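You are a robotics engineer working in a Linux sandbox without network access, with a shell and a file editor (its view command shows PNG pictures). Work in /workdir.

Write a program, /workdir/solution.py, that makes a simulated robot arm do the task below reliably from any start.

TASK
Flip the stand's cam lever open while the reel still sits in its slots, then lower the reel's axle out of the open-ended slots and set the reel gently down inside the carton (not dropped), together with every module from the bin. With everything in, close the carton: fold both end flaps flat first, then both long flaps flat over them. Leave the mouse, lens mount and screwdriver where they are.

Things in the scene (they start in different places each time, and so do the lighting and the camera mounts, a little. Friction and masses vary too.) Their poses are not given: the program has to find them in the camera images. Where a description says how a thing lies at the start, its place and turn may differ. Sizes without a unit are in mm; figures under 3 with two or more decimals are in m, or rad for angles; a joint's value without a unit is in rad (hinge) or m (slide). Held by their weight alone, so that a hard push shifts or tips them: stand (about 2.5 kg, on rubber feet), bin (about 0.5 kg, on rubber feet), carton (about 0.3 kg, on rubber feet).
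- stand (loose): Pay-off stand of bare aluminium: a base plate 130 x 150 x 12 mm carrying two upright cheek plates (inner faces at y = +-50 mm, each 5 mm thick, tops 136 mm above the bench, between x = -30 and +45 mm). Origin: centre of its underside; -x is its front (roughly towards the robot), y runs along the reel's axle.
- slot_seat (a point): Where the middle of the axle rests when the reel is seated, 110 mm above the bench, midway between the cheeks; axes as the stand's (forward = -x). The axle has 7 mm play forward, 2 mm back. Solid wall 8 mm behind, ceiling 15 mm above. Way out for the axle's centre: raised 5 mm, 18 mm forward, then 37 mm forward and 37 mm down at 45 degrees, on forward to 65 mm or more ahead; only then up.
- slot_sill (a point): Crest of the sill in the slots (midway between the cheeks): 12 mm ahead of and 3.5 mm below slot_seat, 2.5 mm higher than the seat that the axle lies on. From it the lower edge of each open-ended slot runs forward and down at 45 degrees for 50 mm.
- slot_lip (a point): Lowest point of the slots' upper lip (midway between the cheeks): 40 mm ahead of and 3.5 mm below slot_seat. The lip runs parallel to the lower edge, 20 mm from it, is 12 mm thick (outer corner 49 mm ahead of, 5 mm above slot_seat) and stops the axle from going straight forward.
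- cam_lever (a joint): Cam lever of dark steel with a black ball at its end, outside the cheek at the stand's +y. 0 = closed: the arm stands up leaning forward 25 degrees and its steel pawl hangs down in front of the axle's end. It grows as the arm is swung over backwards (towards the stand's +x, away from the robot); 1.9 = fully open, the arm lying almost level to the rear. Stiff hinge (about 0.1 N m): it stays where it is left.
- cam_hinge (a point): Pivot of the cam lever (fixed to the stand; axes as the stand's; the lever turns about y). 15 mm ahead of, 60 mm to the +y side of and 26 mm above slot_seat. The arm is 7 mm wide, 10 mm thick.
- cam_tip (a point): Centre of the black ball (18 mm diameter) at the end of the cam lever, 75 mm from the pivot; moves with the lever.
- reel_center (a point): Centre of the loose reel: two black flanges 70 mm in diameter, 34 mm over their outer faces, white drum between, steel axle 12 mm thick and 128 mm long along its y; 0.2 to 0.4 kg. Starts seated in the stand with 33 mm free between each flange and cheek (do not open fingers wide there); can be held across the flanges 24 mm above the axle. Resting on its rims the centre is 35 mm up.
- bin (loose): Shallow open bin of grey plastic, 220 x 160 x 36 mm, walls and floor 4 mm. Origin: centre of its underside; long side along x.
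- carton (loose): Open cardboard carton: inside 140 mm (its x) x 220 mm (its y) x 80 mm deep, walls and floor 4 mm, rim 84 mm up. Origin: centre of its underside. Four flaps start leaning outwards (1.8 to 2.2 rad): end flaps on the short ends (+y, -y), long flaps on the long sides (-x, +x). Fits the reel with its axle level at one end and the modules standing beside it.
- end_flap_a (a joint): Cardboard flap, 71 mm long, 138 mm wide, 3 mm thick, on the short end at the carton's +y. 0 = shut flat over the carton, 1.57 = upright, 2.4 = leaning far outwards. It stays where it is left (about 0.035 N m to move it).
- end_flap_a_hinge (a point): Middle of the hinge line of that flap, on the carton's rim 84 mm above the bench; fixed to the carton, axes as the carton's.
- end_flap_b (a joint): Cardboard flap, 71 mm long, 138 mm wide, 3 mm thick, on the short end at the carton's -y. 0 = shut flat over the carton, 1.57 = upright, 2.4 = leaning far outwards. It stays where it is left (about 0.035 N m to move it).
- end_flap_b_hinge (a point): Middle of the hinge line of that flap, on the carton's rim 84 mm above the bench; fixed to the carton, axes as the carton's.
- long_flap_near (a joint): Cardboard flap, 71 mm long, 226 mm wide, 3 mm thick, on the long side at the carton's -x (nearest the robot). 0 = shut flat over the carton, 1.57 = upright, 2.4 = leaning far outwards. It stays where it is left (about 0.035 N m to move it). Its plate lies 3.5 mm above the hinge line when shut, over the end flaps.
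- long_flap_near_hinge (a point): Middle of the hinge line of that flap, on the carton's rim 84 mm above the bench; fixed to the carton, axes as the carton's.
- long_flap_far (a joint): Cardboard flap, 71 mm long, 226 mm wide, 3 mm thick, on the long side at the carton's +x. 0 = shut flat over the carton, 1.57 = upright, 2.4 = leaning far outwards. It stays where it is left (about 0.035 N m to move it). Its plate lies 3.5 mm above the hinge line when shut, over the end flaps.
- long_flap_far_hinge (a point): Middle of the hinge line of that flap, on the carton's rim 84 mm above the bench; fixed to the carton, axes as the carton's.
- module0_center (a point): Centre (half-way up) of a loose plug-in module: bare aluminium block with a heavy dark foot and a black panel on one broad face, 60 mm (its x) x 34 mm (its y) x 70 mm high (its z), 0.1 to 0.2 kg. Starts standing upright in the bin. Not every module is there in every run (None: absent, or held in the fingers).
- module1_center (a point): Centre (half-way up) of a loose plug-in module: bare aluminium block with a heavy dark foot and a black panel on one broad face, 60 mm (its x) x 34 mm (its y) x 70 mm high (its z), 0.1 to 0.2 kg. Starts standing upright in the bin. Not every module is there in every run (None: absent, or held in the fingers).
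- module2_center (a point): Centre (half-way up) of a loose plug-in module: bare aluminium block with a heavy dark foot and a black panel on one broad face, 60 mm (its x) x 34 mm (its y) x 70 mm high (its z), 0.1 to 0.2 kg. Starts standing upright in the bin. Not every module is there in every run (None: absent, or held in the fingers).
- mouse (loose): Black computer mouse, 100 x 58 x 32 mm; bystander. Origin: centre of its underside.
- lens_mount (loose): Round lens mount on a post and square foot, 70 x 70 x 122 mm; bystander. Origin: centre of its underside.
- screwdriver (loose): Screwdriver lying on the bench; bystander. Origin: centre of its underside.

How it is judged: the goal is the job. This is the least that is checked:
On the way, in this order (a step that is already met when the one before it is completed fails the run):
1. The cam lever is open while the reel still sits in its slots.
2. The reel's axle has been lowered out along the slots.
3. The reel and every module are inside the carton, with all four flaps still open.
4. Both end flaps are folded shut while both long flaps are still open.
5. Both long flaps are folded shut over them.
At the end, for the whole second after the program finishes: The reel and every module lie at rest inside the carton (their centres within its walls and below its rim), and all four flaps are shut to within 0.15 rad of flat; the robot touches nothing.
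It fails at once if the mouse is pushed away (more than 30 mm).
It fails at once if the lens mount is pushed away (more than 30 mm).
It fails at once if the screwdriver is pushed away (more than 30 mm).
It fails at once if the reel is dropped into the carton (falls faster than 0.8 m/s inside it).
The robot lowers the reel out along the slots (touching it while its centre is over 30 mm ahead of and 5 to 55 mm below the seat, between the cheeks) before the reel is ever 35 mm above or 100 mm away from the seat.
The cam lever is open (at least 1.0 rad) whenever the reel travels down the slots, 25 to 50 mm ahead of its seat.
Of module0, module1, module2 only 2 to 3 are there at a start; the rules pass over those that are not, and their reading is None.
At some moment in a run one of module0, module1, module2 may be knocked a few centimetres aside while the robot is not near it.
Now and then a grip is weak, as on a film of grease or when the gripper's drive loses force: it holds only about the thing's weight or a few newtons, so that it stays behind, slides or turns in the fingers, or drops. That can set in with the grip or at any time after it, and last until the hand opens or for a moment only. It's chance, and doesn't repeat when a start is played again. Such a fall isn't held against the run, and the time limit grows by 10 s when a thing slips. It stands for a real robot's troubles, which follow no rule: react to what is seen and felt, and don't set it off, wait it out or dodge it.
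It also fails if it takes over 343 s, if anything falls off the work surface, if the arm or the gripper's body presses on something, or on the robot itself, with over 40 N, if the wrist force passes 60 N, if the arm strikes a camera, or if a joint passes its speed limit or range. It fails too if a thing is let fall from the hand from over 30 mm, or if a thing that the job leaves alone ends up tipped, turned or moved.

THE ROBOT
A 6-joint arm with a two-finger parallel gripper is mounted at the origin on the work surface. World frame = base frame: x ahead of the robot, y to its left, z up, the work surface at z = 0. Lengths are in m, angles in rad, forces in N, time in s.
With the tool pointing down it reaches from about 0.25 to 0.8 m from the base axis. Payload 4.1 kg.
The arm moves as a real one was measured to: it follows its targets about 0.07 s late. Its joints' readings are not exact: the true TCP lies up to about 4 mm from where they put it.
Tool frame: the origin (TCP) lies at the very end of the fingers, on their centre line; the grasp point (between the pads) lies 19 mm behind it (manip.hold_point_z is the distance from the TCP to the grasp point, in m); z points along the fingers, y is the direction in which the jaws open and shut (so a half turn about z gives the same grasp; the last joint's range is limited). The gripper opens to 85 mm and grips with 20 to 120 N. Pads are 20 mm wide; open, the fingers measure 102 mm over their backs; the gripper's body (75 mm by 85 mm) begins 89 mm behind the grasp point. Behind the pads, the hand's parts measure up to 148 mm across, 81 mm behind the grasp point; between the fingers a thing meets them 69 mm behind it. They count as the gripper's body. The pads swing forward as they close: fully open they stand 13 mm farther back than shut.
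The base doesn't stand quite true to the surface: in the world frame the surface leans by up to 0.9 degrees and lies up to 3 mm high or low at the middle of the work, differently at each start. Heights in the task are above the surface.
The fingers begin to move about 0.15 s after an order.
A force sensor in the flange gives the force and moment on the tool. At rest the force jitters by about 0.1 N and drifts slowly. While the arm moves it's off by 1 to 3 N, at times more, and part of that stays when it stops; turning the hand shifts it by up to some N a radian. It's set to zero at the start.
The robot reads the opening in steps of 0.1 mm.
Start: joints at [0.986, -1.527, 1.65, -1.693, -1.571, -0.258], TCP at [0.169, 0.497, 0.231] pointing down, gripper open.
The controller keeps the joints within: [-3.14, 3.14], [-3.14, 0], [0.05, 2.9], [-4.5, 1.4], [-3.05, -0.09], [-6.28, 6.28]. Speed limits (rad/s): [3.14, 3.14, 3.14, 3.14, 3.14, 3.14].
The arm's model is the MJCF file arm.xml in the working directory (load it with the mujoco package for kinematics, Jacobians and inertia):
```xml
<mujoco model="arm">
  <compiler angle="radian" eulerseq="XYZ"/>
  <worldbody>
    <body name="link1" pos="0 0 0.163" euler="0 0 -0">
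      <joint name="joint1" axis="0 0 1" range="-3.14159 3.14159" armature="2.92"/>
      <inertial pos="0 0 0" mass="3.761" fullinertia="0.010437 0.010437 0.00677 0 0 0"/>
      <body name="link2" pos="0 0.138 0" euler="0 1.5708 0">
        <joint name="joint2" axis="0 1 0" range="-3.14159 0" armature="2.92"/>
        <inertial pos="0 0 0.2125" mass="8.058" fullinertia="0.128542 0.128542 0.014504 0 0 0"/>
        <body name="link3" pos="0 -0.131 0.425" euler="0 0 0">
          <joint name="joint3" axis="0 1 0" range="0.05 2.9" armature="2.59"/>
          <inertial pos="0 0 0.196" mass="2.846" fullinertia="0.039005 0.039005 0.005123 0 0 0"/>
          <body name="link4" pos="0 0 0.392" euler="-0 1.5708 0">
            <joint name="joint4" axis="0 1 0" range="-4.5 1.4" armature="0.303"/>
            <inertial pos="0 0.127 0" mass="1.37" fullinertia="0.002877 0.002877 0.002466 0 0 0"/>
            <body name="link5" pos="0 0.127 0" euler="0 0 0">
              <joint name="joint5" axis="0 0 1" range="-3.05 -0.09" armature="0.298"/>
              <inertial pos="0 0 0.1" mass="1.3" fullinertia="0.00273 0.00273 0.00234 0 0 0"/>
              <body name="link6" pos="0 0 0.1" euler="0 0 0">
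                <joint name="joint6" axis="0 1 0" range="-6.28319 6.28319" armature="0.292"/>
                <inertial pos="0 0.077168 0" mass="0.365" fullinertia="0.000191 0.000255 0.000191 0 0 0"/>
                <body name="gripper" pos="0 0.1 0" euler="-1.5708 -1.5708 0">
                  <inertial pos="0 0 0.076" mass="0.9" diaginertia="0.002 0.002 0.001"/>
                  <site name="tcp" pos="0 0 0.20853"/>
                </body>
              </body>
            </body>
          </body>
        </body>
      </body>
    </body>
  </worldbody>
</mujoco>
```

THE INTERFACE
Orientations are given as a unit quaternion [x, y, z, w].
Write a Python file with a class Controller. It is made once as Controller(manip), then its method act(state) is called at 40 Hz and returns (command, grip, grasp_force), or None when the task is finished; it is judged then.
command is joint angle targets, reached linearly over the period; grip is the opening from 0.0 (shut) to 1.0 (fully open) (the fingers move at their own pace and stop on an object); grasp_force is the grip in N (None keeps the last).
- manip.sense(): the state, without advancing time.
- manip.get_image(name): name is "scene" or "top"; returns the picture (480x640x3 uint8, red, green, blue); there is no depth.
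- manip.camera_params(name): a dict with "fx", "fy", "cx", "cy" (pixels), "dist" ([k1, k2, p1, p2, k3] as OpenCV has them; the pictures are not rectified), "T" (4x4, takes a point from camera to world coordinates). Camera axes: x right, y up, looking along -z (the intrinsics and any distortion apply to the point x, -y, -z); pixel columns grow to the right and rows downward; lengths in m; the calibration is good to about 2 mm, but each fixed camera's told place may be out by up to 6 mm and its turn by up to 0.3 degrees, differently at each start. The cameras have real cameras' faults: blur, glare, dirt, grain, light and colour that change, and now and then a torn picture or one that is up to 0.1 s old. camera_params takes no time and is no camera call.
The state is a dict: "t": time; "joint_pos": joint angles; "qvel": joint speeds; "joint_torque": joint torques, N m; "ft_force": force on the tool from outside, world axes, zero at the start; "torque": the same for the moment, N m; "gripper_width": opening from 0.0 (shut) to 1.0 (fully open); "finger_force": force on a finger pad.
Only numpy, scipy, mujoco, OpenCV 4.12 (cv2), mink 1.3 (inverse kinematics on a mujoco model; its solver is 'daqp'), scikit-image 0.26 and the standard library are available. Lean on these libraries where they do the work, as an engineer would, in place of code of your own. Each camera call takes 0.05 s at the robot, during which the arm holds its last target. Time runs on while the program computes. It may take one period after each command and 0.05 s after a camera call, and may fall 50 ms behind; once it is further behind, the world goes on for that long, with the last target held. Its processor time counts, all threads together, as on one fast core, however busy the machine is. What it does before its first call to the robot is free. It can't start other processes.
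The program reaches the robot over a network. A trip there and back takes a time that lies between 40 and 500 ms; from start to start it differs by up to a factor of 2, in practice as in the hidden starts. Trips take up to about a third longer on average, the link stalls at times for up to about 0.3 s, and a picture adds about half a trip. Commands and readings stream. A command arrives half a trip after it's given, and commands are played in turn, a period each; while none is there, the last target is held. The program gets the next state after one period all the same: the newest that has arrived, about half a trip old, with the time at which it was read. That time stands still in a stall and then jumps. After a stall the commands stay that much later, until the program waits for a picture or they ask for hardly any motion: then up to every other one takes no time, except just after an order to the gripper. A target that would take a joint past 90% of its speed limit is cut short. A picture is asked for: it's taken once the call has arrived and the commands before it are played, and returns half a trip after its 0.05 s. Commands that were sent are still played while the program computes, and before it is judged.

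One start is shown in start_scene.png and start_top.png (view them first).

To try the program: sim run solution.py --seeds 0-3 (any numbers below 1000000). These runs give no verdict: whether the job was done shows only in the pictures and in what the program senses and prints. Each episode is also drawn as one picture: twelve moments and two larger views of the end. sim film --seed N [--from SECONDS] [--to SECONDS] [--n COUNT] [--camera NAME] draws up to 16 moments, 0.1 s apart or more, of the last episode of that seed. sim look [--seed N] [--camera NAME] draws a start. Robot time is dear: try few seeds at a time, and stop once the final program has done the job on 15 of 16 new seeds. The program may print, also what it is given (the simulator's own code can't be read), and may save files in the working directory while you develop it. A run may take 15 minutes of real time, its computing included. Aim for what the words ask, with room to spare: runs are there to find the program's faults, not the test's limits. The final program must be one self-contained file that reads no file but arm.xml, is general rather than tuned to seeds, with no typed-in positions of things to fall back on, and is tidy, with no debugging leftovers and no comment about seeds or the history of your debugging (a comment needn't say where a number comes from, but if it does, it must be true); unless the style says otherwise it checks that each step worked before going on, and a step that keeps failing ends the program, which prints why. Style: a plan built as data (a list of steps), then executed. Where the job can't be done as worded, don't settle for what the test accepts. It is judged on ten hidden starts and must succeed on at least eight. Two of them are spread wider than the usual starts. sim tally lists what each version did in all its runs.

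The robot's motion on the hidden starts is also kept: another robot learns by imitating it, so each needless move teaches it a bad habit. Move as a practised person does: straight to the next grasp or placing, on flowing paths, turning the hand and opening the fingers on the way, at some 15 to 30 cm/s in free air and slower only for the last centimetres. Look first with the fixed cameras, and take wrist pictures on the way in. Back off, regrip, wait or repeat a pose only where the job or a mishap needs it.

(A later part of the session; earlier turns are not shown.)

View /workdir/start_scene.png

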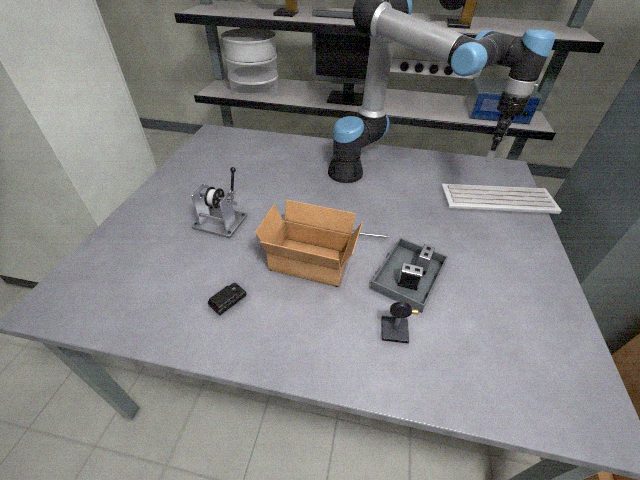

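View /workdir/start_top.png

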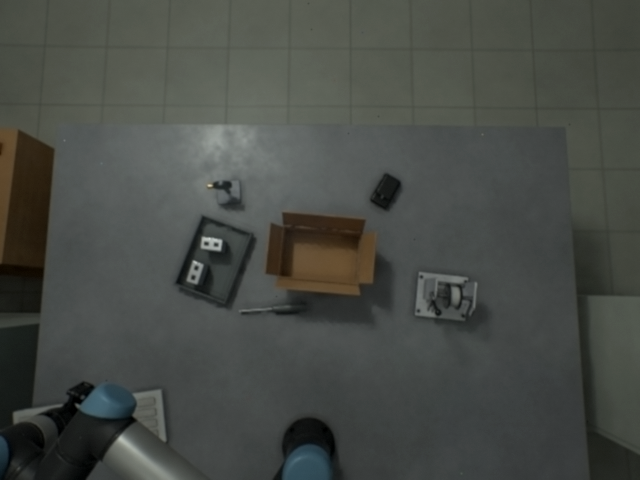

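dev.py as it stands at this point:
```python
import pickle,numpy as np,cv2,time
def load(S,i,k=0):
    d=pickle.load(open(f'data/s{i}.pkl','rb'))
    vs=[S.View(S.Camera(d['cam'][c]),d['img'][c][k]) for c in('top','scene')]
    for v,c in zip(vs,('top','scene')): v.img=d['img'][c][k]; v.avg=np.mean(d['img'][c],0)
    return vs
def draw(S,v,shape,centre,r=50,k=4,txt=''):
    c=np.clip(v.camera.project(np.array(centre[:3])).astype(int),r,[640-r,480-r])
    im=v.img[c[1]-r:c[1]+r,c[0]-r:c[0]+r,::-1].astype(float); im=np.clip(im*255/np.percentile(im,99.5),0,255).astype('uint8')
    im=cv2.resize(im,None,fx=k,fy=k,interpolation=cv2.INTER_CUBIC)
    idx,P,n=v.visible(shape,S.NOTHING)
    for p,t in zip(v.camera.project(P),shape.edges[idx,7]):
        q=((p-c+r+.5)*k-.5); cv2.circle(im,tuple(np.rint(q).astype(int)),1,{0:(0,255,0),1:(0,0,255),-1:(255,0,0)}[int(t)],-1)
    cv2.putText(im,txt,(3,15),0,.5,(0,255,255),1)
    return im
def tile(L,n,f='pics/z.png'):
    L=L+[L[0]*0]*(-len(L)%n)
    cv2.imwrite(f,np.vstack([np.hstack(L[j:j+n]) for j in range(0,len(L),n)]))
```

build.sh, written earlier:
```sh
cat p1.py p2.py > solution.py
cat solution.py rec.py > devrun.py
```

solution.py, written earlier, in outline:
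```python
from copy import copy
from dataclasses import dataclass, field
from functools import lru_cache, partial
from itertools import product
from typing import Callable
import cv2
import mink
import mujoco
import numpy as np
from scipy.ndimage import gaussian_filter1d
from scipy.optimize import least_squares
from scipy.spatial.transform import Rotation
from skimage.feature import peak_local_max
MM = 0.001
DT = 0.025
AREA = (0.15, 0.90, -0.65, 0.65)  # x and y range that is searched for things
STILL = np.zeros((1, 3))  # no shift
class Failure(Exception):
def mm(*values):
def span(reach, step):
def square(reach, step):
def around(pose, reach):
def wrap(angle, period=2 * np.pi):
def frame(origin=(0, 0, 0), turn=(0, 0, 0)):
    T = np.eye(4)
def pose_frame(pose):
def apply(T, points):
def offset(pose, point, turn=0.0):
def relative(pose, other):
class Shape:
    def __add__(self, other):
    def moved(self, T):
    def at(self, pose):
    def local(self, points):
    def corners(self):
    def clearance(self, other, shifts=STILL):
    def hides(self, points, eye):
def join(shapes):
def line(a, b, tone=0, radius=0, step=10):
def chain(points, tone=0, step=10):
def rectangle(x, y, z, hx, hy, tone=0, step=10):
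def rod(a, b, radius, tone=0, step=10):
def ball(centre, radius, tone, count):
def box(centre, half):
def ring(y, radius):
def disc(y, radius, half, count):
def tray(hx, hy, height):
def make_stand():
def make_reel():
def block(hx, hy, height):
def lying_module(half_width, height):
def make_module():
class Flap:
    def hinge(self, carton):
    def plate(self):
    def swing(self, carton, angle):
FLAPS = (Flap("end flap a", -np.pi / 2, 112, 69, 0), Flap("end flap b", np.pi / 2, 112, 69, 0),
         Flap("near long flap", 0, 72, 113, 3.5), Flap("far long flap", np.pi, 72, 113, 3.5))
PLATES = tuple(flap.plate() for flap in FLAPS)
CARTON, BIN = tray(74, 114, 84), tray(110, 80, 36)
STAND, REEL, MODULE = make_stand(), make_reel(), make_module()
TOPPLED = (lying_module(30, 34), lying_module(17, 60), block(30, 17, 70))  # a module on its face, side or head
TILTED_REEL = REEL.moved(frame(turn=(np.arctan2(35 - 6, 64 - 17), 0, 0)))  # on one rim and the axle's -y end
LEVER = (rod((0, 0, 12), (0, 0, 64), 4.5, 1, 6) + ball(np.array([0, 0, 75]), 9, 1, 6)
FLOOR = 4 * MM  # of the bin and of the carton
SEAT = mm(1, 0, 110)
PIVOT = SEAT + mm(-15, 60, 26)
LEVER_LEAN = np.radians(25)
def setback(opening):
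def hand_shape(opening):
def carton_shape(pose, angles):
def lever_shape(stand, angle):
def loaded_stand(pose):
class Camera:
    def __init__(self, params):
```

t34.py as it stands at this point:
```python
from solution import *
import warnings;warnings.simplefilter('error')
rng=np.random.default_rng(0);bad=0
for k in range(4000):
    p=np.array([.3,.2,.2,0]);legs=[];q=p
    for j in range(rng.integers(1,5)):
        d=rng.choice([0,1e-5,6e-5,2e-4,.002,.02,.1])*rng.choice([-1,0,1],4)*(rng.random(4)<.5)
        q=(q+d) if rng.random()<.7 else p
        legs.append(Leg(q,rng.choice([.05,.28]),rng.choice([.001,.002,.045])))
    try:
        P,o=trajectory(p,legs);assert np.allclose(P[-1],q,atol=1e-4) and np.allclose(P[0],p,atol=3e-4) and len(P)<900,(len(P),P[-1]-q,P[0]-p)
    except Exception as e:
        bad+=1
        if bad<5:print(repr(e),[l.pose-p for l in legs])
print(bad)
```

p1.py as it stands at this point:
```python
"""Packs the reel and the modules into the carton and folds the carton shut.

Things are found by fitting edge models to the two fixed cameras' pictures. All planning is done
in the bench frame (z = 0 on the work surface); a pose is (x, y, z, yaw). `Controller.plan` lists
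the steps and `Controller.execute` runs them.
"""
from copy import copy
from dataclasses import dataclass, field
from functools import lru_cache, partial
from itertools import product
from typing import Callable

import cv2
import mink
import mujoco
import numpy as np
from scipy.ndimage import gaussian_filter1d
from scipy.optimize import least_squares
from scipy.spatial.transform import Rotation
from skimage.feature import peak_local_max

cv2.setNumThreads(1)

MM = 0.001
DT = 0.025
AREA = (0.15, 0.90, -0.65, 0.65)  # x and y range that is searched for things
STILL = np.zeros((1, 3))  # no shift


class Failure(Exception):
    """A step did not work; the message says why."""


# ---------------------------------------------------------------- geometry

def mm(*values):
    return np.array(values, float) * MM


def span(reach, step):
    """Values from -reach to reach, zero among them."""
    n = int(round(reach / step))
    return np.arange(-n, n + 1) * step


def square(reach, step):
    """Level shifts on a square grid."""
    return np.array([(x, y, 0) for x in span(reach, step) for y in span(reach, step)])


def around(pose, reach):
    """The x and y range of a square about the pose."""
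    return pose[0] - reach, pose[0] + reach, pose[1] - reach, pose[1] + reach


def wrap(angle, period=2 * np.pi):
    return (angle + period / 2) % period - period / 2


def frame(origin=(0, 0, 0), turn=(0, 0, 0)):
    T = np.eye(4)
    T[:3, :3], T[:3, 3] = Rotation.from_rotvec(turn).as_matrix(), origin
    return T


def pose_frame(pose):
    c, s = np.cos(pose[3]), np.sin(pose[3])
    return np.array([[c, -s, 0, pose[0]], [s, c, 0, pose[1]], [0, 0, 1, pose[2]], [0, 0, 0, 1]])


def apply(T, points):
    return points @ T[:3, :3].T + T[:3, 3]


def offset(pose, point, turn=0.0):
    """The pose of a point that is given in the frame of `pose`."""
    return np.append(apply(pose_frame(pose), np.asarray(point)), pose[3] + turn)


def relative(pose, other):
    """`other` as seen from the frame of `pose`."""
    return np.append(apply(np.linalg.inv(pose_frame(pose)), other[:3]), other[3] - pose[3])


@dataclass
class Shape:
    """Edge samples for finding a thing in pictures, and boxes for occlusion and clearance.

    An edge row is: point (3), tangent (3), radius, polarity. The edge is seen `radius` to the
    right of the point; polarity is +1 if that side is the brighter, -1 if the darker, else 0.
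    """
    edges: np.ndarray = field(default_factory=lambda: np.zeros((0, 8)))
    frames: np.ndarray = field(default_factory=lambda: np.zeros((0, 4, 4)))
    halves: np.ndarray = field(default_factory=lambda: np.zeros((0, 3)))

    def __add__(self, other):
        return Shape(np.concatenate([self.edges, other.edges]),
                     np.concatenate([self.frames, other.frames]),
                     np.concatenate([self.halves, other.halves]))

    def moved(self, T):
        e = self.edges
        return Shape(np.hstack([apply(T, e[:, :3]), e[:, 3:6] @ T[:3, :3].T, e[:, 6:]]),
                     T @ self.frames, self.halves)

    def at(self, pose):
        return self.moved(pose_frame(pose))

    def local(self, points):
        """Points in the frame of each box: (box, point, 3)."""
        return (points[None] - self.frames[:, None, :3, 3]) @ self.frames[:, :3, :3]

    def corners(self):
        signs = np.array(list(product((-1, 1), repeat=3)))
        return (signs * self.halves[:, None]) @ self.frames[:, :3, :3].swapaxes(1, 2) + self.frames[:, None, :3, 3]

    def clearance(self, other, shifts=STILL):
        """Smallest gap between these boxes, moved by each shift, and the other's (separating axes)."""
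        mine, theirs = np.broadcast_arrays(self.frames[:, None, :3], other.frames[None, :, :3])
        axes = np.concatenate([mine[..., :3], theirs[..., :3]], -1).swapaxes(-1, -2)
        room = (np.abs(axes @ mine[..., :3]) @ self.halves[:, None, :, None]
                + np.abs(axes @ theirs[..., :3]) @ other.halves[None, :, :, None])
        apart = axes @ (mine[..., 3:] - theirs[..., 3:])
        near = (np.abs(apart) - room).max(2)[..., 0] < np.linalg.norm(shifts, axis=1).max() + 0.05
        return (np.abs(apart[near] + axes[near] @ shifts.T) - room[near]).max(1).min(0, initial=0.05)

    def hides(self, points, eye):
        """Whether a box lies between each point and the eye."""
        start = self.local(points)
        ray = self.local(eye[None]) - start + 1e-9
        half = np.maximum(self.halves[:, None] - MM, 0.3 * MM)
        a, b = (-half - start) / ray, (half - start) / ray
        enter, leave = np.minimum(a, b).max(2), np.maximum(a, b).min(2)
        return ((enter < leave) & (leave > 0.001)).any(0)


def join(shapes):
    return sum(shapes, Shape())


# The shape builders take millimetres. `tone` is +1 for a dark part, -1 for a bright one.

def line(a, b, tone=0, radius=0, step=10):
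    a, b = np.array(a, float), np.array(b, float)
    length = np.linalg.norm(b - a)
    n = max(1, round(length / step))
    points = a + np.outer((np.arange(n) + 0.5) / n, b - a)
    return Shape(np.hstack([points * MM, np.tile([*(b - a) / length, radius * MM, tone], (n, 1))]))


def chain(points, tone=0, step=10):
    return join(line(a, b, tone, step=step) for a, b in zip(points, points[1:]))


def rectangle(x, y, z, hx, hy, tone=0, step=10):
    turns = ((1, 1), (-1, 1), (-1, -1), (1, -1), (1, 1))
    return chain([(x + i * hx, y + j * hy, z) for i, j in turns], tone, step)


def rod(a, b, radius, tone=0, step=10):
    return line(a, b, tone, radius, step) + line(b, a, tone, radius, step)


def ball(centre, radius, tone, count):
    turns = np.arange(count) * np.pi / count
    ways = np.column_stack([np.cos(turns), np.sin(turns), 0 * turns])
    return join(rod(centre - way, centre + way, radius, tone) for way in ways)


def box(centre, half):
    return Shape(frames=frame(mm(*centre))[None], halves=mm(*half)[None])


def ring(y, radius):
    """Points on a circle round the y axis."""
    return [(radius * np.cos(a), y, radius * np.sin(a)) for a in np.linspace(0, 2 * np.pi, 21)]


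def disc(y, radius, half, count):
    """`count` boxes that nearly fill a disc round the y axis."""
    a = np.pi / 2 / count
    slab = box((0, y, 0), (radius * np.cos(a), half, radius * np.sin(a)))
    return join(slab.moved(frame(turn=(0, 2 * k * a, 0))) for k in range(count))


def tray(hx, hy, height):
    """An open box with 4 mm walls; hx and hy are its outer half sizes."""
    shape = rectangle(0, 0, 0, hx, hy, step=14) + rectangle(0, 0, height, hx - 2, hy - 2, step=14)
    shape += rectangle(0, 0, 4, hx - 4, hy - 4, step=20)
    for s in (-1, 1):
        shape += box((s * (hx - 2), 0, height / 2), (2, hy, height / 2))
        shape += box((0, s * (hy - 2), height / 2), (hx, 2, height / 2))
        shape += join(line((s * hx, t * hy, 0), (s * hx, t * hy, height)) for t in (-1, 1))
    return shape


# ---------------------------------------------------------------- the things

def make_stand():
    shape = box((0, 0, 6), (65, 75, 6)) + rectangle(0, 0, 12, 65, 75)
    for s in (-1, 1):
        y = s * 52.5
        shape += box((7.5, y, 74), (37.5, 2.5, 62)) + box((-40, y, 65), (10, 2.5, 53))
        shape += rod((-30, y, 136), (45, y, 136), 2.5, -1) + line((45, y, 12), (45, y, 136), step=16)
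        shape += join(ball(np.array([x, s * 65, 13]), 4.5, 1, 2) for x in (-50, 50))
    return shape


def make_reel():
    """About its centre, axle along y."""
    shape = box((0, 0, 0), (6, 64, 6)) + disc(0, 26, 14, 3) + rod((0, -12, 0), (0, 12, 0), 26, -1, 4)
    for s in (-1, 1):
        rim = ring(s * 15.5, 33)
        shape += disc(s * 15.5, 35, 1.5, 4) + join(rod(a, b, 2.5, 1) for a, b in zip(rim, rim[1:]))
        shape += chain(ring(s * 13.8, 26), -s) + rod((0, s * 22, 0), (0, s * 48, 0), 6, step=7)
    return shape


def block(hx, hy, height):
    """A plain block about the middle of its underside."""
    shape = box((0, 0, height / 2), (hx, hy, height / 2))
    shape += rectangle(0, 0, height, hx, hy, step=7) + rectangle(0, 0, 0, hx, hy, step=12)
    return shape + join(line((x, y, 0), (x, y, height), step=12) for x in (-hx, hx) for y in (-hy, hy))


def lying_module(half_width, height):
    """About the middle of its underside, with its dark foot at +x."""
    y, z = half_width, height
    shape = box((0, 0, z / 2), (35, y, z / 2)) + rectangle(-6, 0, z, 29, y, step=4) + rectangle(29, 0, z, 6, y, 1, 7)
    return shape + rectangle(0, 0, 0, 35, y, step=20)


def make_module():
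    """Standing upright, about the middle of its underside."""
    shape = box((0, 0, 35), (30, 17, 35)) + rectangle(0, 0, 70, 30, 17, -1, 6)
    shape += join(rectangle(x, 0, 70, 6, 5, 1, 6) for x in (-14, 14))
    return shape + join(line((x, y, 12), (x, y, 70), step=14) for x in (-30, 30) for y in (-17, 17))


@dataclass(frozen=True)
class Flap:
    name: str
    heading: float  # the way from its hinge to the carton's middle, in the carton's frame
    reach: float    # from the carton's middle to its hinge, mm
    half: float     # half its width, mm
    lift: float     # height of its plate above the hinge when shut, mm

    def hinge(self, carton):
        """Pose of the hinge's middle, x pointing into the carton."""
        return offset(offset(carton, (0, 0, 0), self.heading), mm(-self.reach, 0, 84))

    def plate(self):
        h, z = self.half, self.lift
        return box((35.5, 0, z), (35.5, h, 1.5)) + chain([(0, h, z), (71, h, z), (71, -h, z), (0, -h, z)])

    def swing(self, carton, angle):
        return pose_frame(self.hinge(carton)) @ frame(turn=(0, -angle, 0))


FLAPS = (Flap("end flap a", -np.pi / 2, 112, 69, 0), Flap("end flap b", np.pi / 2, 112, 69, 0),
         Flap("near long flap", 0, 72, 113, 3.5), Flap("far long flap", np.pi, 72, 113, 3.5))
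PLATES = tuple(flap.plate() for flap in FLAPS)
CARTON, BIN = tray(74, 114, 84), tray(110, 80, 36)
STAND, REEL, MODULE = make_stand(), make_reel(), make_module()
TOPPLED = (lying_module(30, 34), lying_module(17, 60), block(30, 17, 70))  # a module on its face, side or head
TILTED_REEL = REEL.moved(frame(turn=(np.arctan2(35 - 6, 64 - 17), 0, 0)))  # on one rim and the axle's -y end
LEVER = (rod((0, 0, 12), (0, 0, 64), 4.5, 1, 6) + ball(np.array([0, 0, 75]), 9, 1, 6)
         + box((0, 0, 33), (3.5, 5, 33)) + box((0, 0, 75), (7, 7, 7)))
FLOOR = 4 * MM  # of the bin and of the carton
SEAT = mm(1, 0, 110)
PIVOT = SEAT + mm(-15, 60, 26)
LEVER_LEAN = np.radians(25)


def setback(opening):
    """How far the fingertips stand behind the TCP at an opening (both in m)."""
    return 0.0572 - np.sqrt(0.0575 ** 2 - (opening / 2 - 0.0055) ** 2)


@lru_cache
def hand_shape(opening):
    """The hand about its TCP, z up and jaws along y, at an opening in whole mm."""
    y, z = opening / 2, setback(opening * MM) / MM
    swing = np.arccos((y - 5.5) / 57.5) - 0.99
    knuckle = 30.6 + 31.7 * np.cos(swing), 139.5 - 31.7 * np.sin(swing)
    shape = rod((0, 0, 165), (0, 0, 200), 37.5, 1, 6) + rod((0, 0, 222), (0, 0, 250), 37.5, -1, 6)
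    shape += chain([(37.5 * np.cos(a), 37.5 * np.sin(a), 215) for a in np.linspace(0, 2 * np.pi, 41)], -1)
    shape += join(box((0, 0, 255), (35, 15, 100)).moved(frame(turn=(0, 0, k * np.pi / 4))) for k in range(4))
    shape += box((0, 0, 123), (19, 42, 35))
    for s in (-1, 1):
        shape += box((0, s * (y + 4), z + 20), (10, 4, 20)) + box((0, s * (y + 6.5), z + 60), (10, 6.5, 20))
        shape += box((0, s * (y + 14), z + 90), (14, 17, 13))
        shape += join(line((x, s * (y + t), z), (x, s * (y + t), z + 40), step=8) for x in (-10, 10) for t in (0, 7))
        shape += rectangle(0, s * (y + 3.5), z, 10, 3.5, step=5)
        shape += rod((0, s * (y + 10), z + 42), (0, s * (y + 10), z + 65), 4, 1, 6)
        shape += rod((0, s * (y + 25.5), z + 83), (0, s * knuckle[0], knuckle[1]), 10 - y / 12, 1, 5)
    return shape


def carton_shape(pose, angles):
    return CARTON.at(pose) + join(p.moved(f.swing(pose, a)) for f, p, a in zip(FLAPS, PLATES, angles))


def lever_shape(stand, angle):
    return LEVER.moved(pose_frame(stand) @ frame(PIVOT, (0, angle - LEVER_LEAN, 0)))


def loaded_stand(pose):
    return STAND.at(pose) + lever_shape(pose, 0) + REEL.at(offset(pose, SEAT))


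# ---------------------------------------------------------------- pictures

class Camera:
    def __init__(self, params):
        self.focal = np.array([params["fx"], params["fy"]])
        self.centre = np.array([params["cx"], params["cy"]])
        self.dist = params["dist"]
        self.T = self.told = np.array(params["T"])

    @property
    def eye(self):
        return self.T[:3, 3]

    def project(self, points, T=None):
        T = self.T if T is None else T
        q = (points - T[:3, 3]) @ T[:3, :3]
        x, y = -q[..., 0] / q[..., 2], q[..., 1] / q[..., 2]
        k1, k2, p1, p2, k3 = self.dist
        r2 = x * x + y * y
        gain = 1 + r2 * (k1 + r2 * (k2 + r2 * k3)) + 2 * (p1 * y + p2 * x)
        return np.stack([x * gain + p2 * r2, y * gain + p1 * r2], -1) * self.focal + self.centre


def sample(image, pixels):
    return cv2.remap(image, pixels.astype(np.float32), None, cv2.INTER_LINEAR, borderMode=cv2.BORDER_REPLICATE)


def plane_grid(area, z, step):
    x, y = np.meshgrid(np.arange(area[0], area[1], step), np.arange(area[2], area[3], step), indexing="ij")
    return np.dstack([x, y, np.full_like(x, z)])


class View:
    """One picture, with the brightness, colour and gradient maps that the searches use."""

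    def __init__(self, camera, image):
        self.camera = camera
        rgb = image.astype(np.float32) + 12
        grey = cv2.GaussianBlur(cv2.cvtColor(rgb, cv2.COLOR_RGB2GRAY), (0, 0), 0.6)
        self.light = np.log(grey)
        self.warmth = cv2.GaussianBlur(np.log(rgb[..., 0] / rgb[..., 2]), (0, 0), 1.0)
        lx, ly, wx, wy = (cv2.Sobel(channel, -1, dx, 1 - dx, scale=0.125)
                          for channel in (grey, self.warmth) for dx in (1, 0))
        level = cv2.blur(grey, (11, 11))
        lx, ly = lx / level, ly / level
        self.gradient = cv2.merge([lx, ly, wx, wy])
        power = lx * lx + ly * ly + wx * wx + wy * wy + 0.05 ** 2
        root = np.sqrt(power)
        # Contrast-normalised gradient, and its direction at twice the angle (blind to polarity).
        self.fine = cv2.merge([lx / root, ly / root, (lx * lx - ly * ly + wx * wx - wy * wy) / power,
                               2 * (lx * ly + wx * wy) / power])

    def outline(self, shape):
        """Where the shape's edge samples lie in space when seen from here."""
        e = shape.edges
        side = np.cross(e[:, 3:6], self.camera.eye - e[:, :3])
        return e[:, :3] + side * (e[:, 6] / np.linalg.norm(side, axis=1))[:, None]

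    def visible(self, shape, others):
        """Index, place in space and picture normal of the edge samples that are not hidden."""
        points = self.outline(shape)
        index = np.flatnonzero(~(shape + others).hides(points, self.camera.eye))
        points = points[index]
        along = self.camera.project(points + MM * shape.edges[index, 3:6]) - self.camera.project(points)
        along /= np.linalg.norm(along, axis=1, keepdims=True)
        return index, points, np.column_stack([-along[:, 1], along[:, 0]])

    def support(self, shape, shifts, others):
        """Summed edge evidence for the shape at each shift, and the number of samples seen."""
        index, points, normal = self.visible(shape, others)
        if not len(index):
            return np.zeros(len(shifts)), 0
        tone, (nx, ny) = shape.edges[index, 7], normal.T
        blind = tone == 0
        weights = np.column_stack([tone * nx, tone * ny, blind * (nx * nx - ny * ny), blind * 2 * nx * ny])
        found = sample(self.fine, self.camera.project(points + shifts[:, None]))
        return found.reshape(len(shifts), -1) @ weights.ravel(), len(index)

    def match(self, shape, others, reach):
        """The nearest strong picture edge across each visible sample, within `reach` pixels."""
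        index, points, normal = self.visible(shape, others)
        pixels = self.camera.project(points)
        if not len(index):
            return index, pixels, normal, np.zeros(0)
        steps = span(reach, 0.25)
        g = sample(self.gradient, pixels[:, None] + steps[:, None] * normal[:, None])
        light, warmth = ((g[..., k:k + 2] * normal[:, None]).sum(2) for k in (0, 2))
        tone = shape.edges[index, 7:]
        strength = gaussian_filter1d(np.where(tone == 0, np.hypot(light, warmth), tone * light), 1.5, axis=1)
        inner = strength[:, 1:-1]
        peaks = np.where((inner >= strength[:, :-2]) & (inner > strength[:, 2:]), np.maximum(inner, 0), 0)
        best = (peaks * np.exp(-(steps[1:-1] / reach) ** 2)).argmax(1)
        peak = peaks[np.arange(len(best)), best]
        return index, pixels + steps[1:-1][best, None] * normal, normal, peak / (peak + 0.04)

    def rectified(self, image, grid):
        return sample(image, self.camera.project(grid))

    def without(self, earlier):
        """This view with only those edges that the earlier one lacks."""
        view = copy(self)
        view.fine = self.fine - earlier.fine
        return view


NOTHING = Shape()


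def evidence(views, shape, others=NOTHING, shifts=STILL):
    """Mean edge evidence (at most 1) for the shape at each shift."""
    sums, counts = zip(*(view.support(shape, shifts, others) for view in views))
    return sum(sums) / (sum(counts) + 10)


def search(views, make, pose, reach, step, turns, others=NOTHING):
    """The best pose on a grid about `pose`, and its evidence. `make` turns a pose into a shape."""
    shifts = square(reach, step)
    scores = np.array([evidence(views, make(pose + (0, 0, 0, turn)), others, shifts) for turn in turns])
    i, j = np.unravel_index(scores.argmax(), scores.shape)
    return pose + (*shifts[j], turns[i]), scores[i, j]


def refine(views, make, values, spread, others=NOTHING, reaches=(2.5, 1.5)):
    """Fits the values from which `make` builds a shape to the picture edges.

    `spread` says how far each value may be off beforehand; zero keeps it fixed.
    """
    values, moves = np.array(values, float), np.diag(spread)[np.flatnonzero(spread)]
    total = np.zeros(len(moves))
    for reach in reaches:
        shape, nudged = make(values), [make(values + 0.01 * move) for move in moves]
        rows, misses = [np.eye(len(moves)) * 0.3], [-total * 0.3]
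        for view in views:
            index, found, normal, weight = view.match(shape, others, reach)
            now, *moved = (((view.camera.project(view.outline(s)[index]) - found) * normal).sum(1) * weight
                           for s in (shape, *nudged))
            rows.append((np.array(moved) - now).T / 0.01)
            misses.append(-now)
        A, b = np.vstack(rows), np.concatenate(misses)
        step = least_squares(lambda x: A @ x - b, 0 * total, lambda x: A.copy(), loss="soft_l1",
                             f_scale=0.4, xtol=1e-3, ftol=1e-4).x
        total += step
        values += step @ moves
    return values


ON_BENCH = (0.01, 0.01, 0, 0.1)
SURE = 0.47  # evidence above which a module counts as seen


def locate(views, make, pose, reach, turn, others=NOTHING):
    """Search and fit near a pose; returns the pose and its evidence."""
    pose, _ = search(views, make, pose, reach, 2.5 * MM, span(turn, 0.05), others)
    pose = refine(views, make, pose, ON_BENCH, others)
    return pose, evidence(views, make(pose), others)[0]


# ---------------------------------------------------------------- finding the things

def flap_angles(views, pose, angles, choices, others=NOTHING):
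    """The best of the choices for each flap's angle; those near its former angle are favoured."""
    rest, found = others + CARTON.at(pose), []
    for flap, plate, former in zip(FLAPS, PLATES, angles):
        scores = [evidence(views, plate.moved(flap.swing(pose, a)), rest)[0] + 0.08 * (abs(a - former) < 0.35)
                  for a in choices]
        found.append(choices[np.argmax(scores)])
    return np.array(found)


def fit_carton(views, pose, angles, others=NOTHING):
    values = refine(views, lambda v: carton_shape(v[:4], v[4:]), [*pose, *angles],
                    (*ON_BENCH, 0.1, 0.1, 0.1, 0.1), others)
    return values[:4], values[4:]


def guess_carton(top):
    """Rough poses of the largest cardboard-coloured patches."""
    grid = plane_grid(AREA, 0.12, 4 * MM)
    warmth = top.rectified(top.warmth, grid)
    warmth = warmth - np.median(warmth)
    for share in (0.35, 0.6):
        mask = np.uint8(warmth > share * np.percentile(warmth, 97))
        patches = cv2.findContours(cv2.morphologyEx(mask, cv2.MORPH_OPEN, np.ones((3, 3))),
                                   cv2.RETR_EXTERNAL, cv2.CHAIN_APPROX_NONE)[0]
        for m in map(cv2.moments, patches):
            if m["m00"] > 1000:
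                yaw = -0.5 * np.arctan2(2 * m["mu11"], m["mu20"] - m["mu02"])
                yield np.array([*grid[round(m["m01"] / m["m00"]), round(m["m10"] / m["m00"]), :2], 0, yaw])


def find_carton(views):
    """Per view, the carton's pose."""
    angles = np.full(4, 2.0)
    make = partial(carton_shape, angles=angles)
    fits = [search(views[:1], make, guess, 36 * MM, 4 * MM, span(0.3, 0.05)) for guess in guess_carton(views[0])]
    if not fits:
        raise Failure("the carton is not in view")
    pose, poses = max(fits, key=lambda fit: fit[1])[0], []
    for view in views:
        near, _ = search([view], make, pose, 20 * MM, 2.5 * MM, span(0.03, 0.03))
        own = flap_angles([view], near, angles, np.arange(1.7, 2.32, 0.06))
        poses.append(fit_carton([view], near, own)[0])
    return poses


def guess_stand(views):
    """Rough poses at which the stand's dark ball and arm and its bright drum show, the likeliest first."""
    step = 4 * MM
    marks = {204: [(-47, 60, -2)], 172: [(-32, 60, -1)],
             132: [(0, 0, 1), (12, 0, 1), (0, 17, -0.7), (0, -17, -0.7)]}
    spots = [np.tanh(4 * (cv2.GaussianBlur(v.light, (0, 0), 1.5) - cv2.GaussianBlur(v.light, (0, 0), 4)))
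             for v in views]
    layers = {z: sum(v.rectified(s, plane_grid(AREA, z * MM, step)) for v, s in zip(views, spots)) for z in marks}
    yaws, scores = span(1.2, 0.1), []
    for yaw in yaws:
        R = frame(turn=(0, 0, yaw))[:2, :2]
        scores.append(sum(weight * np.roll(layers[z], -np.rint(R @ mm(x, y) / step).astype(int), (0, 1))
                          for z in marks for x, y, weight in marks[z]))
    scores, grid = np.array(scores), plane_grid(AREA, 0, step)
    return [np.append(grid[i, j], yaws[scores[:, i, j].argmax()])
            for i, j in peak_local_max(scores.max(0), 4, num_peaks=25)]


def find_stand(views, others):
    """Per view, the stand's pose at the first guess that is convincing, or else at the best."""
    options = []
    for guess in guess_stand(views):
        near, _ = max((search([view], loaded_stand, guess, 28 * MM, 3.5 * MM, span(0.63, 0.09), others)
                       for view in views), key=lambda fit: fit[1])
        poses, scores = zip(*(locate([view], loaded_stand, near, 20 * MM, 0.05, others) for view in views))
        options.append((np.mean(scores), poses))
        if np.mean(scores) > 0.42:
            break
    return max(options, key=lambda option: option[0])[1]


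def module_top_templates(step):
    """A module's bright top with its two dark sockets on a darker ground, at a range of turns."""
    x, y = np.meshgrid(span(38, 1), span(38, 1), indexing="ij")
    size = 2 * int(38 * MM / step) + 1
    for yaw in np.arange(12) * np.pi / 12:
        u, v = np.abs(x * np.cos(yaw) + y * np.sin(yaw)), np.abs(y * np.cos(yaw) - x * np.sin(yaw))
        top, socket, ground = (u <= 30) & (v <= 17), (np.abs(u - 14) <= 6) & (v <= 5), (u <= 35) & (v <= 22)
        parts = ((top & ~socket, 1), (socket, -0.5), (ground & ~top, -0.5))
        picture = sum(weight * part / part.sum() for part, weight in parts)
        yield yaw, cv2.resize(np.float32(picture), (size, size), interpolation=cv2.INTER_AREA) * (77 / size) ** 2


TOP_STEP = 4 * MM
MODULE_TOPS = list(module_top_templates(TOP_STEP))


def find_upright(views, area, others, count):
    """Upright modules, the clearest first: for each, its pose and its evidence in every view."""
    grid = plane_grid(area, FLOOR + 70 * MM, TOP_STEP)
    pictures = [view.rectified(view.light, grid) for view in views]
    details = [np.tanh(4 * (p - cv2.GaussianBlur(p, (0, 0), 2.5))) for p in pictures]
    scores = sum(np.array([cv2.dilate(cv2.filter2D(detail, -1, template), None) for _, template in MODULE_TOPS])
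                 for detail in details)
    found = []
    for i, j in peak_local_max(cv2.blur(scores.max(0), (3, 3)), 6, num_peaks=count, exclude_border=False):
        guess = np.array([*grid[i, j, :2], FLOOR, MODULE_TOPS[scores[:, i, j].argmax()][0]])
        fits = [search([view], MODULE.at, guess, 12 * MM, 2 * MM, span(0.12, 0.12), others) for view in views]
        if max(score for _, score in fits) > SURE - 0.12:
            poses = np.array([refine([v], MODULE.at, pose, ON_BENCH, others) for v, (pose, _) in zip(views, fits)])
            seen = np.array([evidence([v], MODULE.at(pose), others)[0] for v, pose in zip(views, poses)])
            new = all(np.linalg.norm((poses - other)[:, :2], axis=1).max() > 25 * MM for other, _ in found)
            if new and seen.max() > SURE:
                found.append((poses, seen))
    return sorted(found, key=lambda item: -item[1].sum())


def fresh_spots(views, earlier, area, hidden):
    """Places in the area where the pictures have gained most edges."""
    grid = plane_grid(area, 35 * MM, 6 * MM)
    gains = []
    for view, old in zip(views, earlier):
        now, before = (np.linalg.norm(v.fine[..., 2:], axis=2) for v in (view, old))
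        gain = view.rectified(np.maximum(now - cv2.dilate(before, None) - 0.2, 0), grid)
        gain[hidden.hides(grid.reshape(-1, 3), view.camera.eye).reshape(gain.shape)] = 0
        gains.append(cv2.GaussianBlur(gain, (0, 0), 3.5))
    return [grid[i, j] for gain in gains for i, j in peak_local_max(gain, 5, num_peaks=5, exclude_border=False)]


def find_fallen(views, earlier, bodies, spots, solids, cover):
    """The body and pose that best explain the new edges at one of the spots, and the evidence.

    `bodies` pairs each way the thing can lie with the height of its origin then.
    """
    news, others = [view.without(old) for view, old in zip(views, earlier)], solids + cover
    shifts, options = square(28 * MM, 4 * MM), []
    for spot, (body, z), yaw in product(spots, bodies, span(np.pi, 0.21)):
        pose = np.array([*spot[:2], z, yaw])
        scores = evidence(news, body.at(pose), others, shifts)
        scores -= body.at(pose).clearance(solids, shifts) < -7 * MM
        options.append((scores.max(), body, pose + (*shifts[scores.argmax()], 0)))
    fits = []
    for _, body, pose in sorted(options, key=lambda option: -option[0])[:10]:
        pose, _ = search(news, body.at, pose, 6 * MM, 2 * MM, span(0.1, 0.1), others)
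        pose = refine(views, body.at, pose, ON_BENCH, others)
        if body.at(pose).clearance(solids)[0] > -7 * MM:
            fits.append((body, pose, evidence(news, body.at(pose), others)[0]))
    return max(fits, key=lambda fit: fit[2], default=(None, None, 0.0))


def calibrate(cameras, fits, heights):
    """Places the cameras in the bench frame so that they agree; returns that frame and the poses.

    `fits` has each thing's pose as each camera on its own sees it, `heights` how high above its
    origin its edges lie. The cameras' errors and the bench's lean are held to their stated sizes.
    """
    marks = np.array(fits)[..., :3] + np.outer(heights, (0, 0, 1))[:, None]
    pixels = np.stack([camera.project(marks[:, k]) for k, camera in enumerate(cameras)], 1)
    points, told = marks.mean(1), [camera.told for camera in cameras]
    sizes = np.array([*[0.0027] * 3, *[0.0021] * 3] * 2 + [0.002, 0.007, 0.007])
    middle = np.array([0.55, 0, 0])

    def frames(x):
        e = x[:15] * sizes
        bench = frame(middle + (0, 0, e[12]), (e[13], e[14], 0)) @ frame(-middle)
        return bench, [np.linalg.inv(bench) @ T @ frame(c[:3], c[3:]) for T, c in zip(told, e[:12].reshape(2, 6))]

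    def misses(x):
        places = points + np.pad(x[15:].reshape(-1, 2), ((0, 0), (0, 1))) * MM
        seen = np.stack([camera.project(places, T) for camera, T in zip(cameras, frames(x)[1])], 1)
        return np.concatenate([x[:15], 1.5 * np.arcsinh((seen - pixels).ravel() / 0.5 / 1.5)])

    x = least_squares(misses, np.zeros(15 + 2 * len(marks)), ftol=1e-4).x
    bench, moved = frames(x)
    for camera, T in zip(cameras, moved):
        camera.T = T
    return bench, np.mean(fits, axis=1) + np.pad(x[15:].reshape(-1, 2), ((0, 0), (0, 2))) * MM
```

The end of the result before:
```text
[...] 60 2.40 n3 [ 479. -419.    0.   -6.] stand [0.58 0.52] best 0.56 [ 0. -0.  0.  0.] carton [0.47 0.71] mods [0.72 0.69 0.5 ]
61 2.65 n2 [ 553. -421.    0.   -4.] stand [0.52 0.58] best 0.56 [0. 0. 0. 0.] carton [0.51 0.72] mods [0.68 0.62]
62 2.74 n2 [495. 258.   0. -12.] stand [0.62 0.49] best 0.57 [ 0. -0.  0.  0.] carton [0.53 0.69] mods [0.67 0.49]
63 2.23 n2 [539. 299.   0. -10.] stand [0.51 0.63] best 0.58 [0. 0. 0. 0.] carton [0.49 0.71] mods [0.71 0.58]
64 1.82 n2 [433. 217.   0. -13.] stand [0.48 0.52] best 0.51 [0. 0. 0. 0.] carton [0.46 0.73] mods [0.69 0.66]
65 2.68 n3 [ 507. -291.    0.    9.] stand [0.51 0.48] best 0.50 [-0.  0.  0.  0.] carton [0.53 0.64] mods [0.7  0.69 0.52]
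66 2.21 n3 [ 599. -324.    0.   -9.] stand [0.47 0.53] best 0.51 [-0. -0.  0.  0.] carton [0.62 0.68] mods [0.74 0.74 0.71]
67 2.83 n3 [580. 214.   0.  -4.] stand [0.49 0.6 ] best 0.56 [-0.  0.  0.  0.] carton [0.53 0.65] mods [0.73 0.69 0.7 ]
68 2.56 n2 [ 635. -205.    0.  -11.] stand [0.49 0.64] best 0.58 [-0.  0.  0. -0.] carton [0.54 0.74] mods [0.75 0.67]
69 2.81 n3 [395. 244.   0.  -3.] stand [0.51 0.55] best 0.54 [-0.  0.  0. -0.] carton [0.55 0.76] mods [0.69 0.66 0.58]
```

```bash
cd /workdir && export OMP_NUM_THREADS=1 OPENBLAS_NUM_THREADS=1 && sed -i 's/atol=1e-4) and/atol=4e-4) and/' t34.py && python t34.py; cat > t35.py <<'E'
import solution as S; from dev import *; from solution import *
np.set_printoptions(precision=2,suppress=True)
L=[]
for i in (52,21,57,25):
    top=load(S,i)[0];grid=plane_grid(AREA,.12,.004);w=top.rectified(top.warmth,grid);w=w-np.median(w);p=np.percentile(w,97);print(p,list(guess_carton(top)))
    L.append(cv2.resize(np.uint8(np.clip(w/p*180+40,0,255)),None,fx=2,fy=2))
tile(L,2)
E
python t35.py
```

View /workdir/pics/z.png

```text
0
0.40031093 [array([0.64, 0.03, 0.  , 0.84]), array([0.64, 0.04, 0.  , 0.91])]
0.53903747 [array([ 0.61,  0.09,  0.  , -0.1 ]), array([ 0.61,  0.09,  0.  , -0.09])]
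0.5375147 [array([ 0.52, -0.11,  0.  , -0.01]), array([ 0.52, -0.11,  0.  , -0.01])]
0.6196348 [array([ 0.63,  0.01,  0.  , -0.06]), array([ 0.63,  0.01,  0.  , -0.07])]
```

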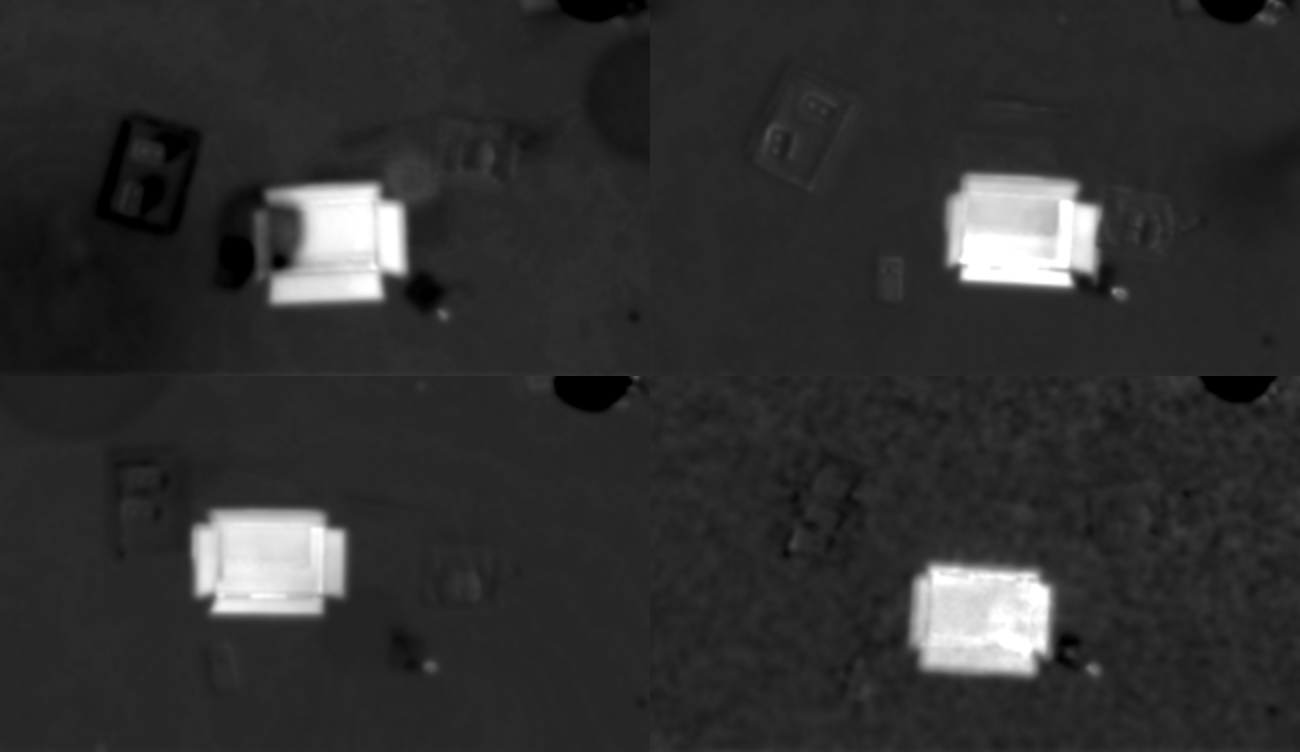

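```bash
cd /workdir && export OMP_NUM_THREADS=1 OPENBLAS_NUM_THREADS=1 && python - <<'E'
s=open('p1.py').read()
a=s.index('def guess_carton');b=s.index('    for view in views:\n        near, _ = search([view], make')
s=s[:a]+'''def guess_carton(top):
    """A pose at the middle of the most cardboard-coloured patch of the carton's size."""
    grid = plane_grid(AREA, 0.12, 4 * MM)
    warmth = top.rectified(top.warmth, grid)
    warmth = warmth - np.median(warmth)
    patch = cv2.GaussianBlur(np.clip(warmth, 0, 0.5 * np.percentile(warmth, 97)), (0, 0), 22,
                             borderType=cv2.BORDER_CONSTANT)
    return np.array([*grid[np.unravel_index(patch.argmax(), patch.shape)][:2], 0, 0])


def find_carton(views):
    """Per view, the carton's pose."""
    angles, poses = np.full(4, 2.0), []
    make = partial(carton_shape, angles=angles)
    pose, _ = search(views[:1], make, guess_carton(views[0]), 48 * MM, 4 * MM, span(np.pi / 2, 0.06))
'''+s[b:]
open('p1.py','w').write(s)
E
sh build.sh; cat >> t32.py <<'E'
E
python - <<'E'
import solution as S; from dev import *; from solution import *
import glob
L=[];o=[]
for i in range(70):
    vs=load(S,i);t=time.process_time();g=guess_carton(vs[0])
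    try:w=World(vs)
    except Failure as e: print(i,e);continue
    t=time.process_time()-t;cs=carton_shape(w.carton,w.flaps)
    o.append([i,t,len(w.modules),*(g-w.carton)[:2]*1e3,min(evidence([v],cs)[0] for v in vs),min(evidence([v],loaded_stand(w.stand),cs)[0] for v in vs)])
    if 24<=i<58: L.append(draw(S,vs[0],join(m.shape for m in w.modules),w.source,r=55,k=2,txt=f'{i}:{len(w.modules)}'))
o=np.array(o);np.set_printoptions(precision=2,suppress=True,linewidth=200);print(o.min(0),o.max(0),o.mean(0),o[:24,2],sep='\n')
tile(L,7)
E
```

View /workdir/pics/z.png

```text
[  0.     2.06   2.    -8.68 -21.26   0.38   0.36]
[69.    5.72  3.   13.04 36.2   0.68  0.58]
[34.5   3.31  2.51  2.03  0.74  0.53  0.5 ]
[3. 3. 2. 2. 3. 3. 2. 3. 2. 2. 2. 2. 3. 3. 2. 3. 2. 3. 2. 2. 2. 2. 3. 3.]
```

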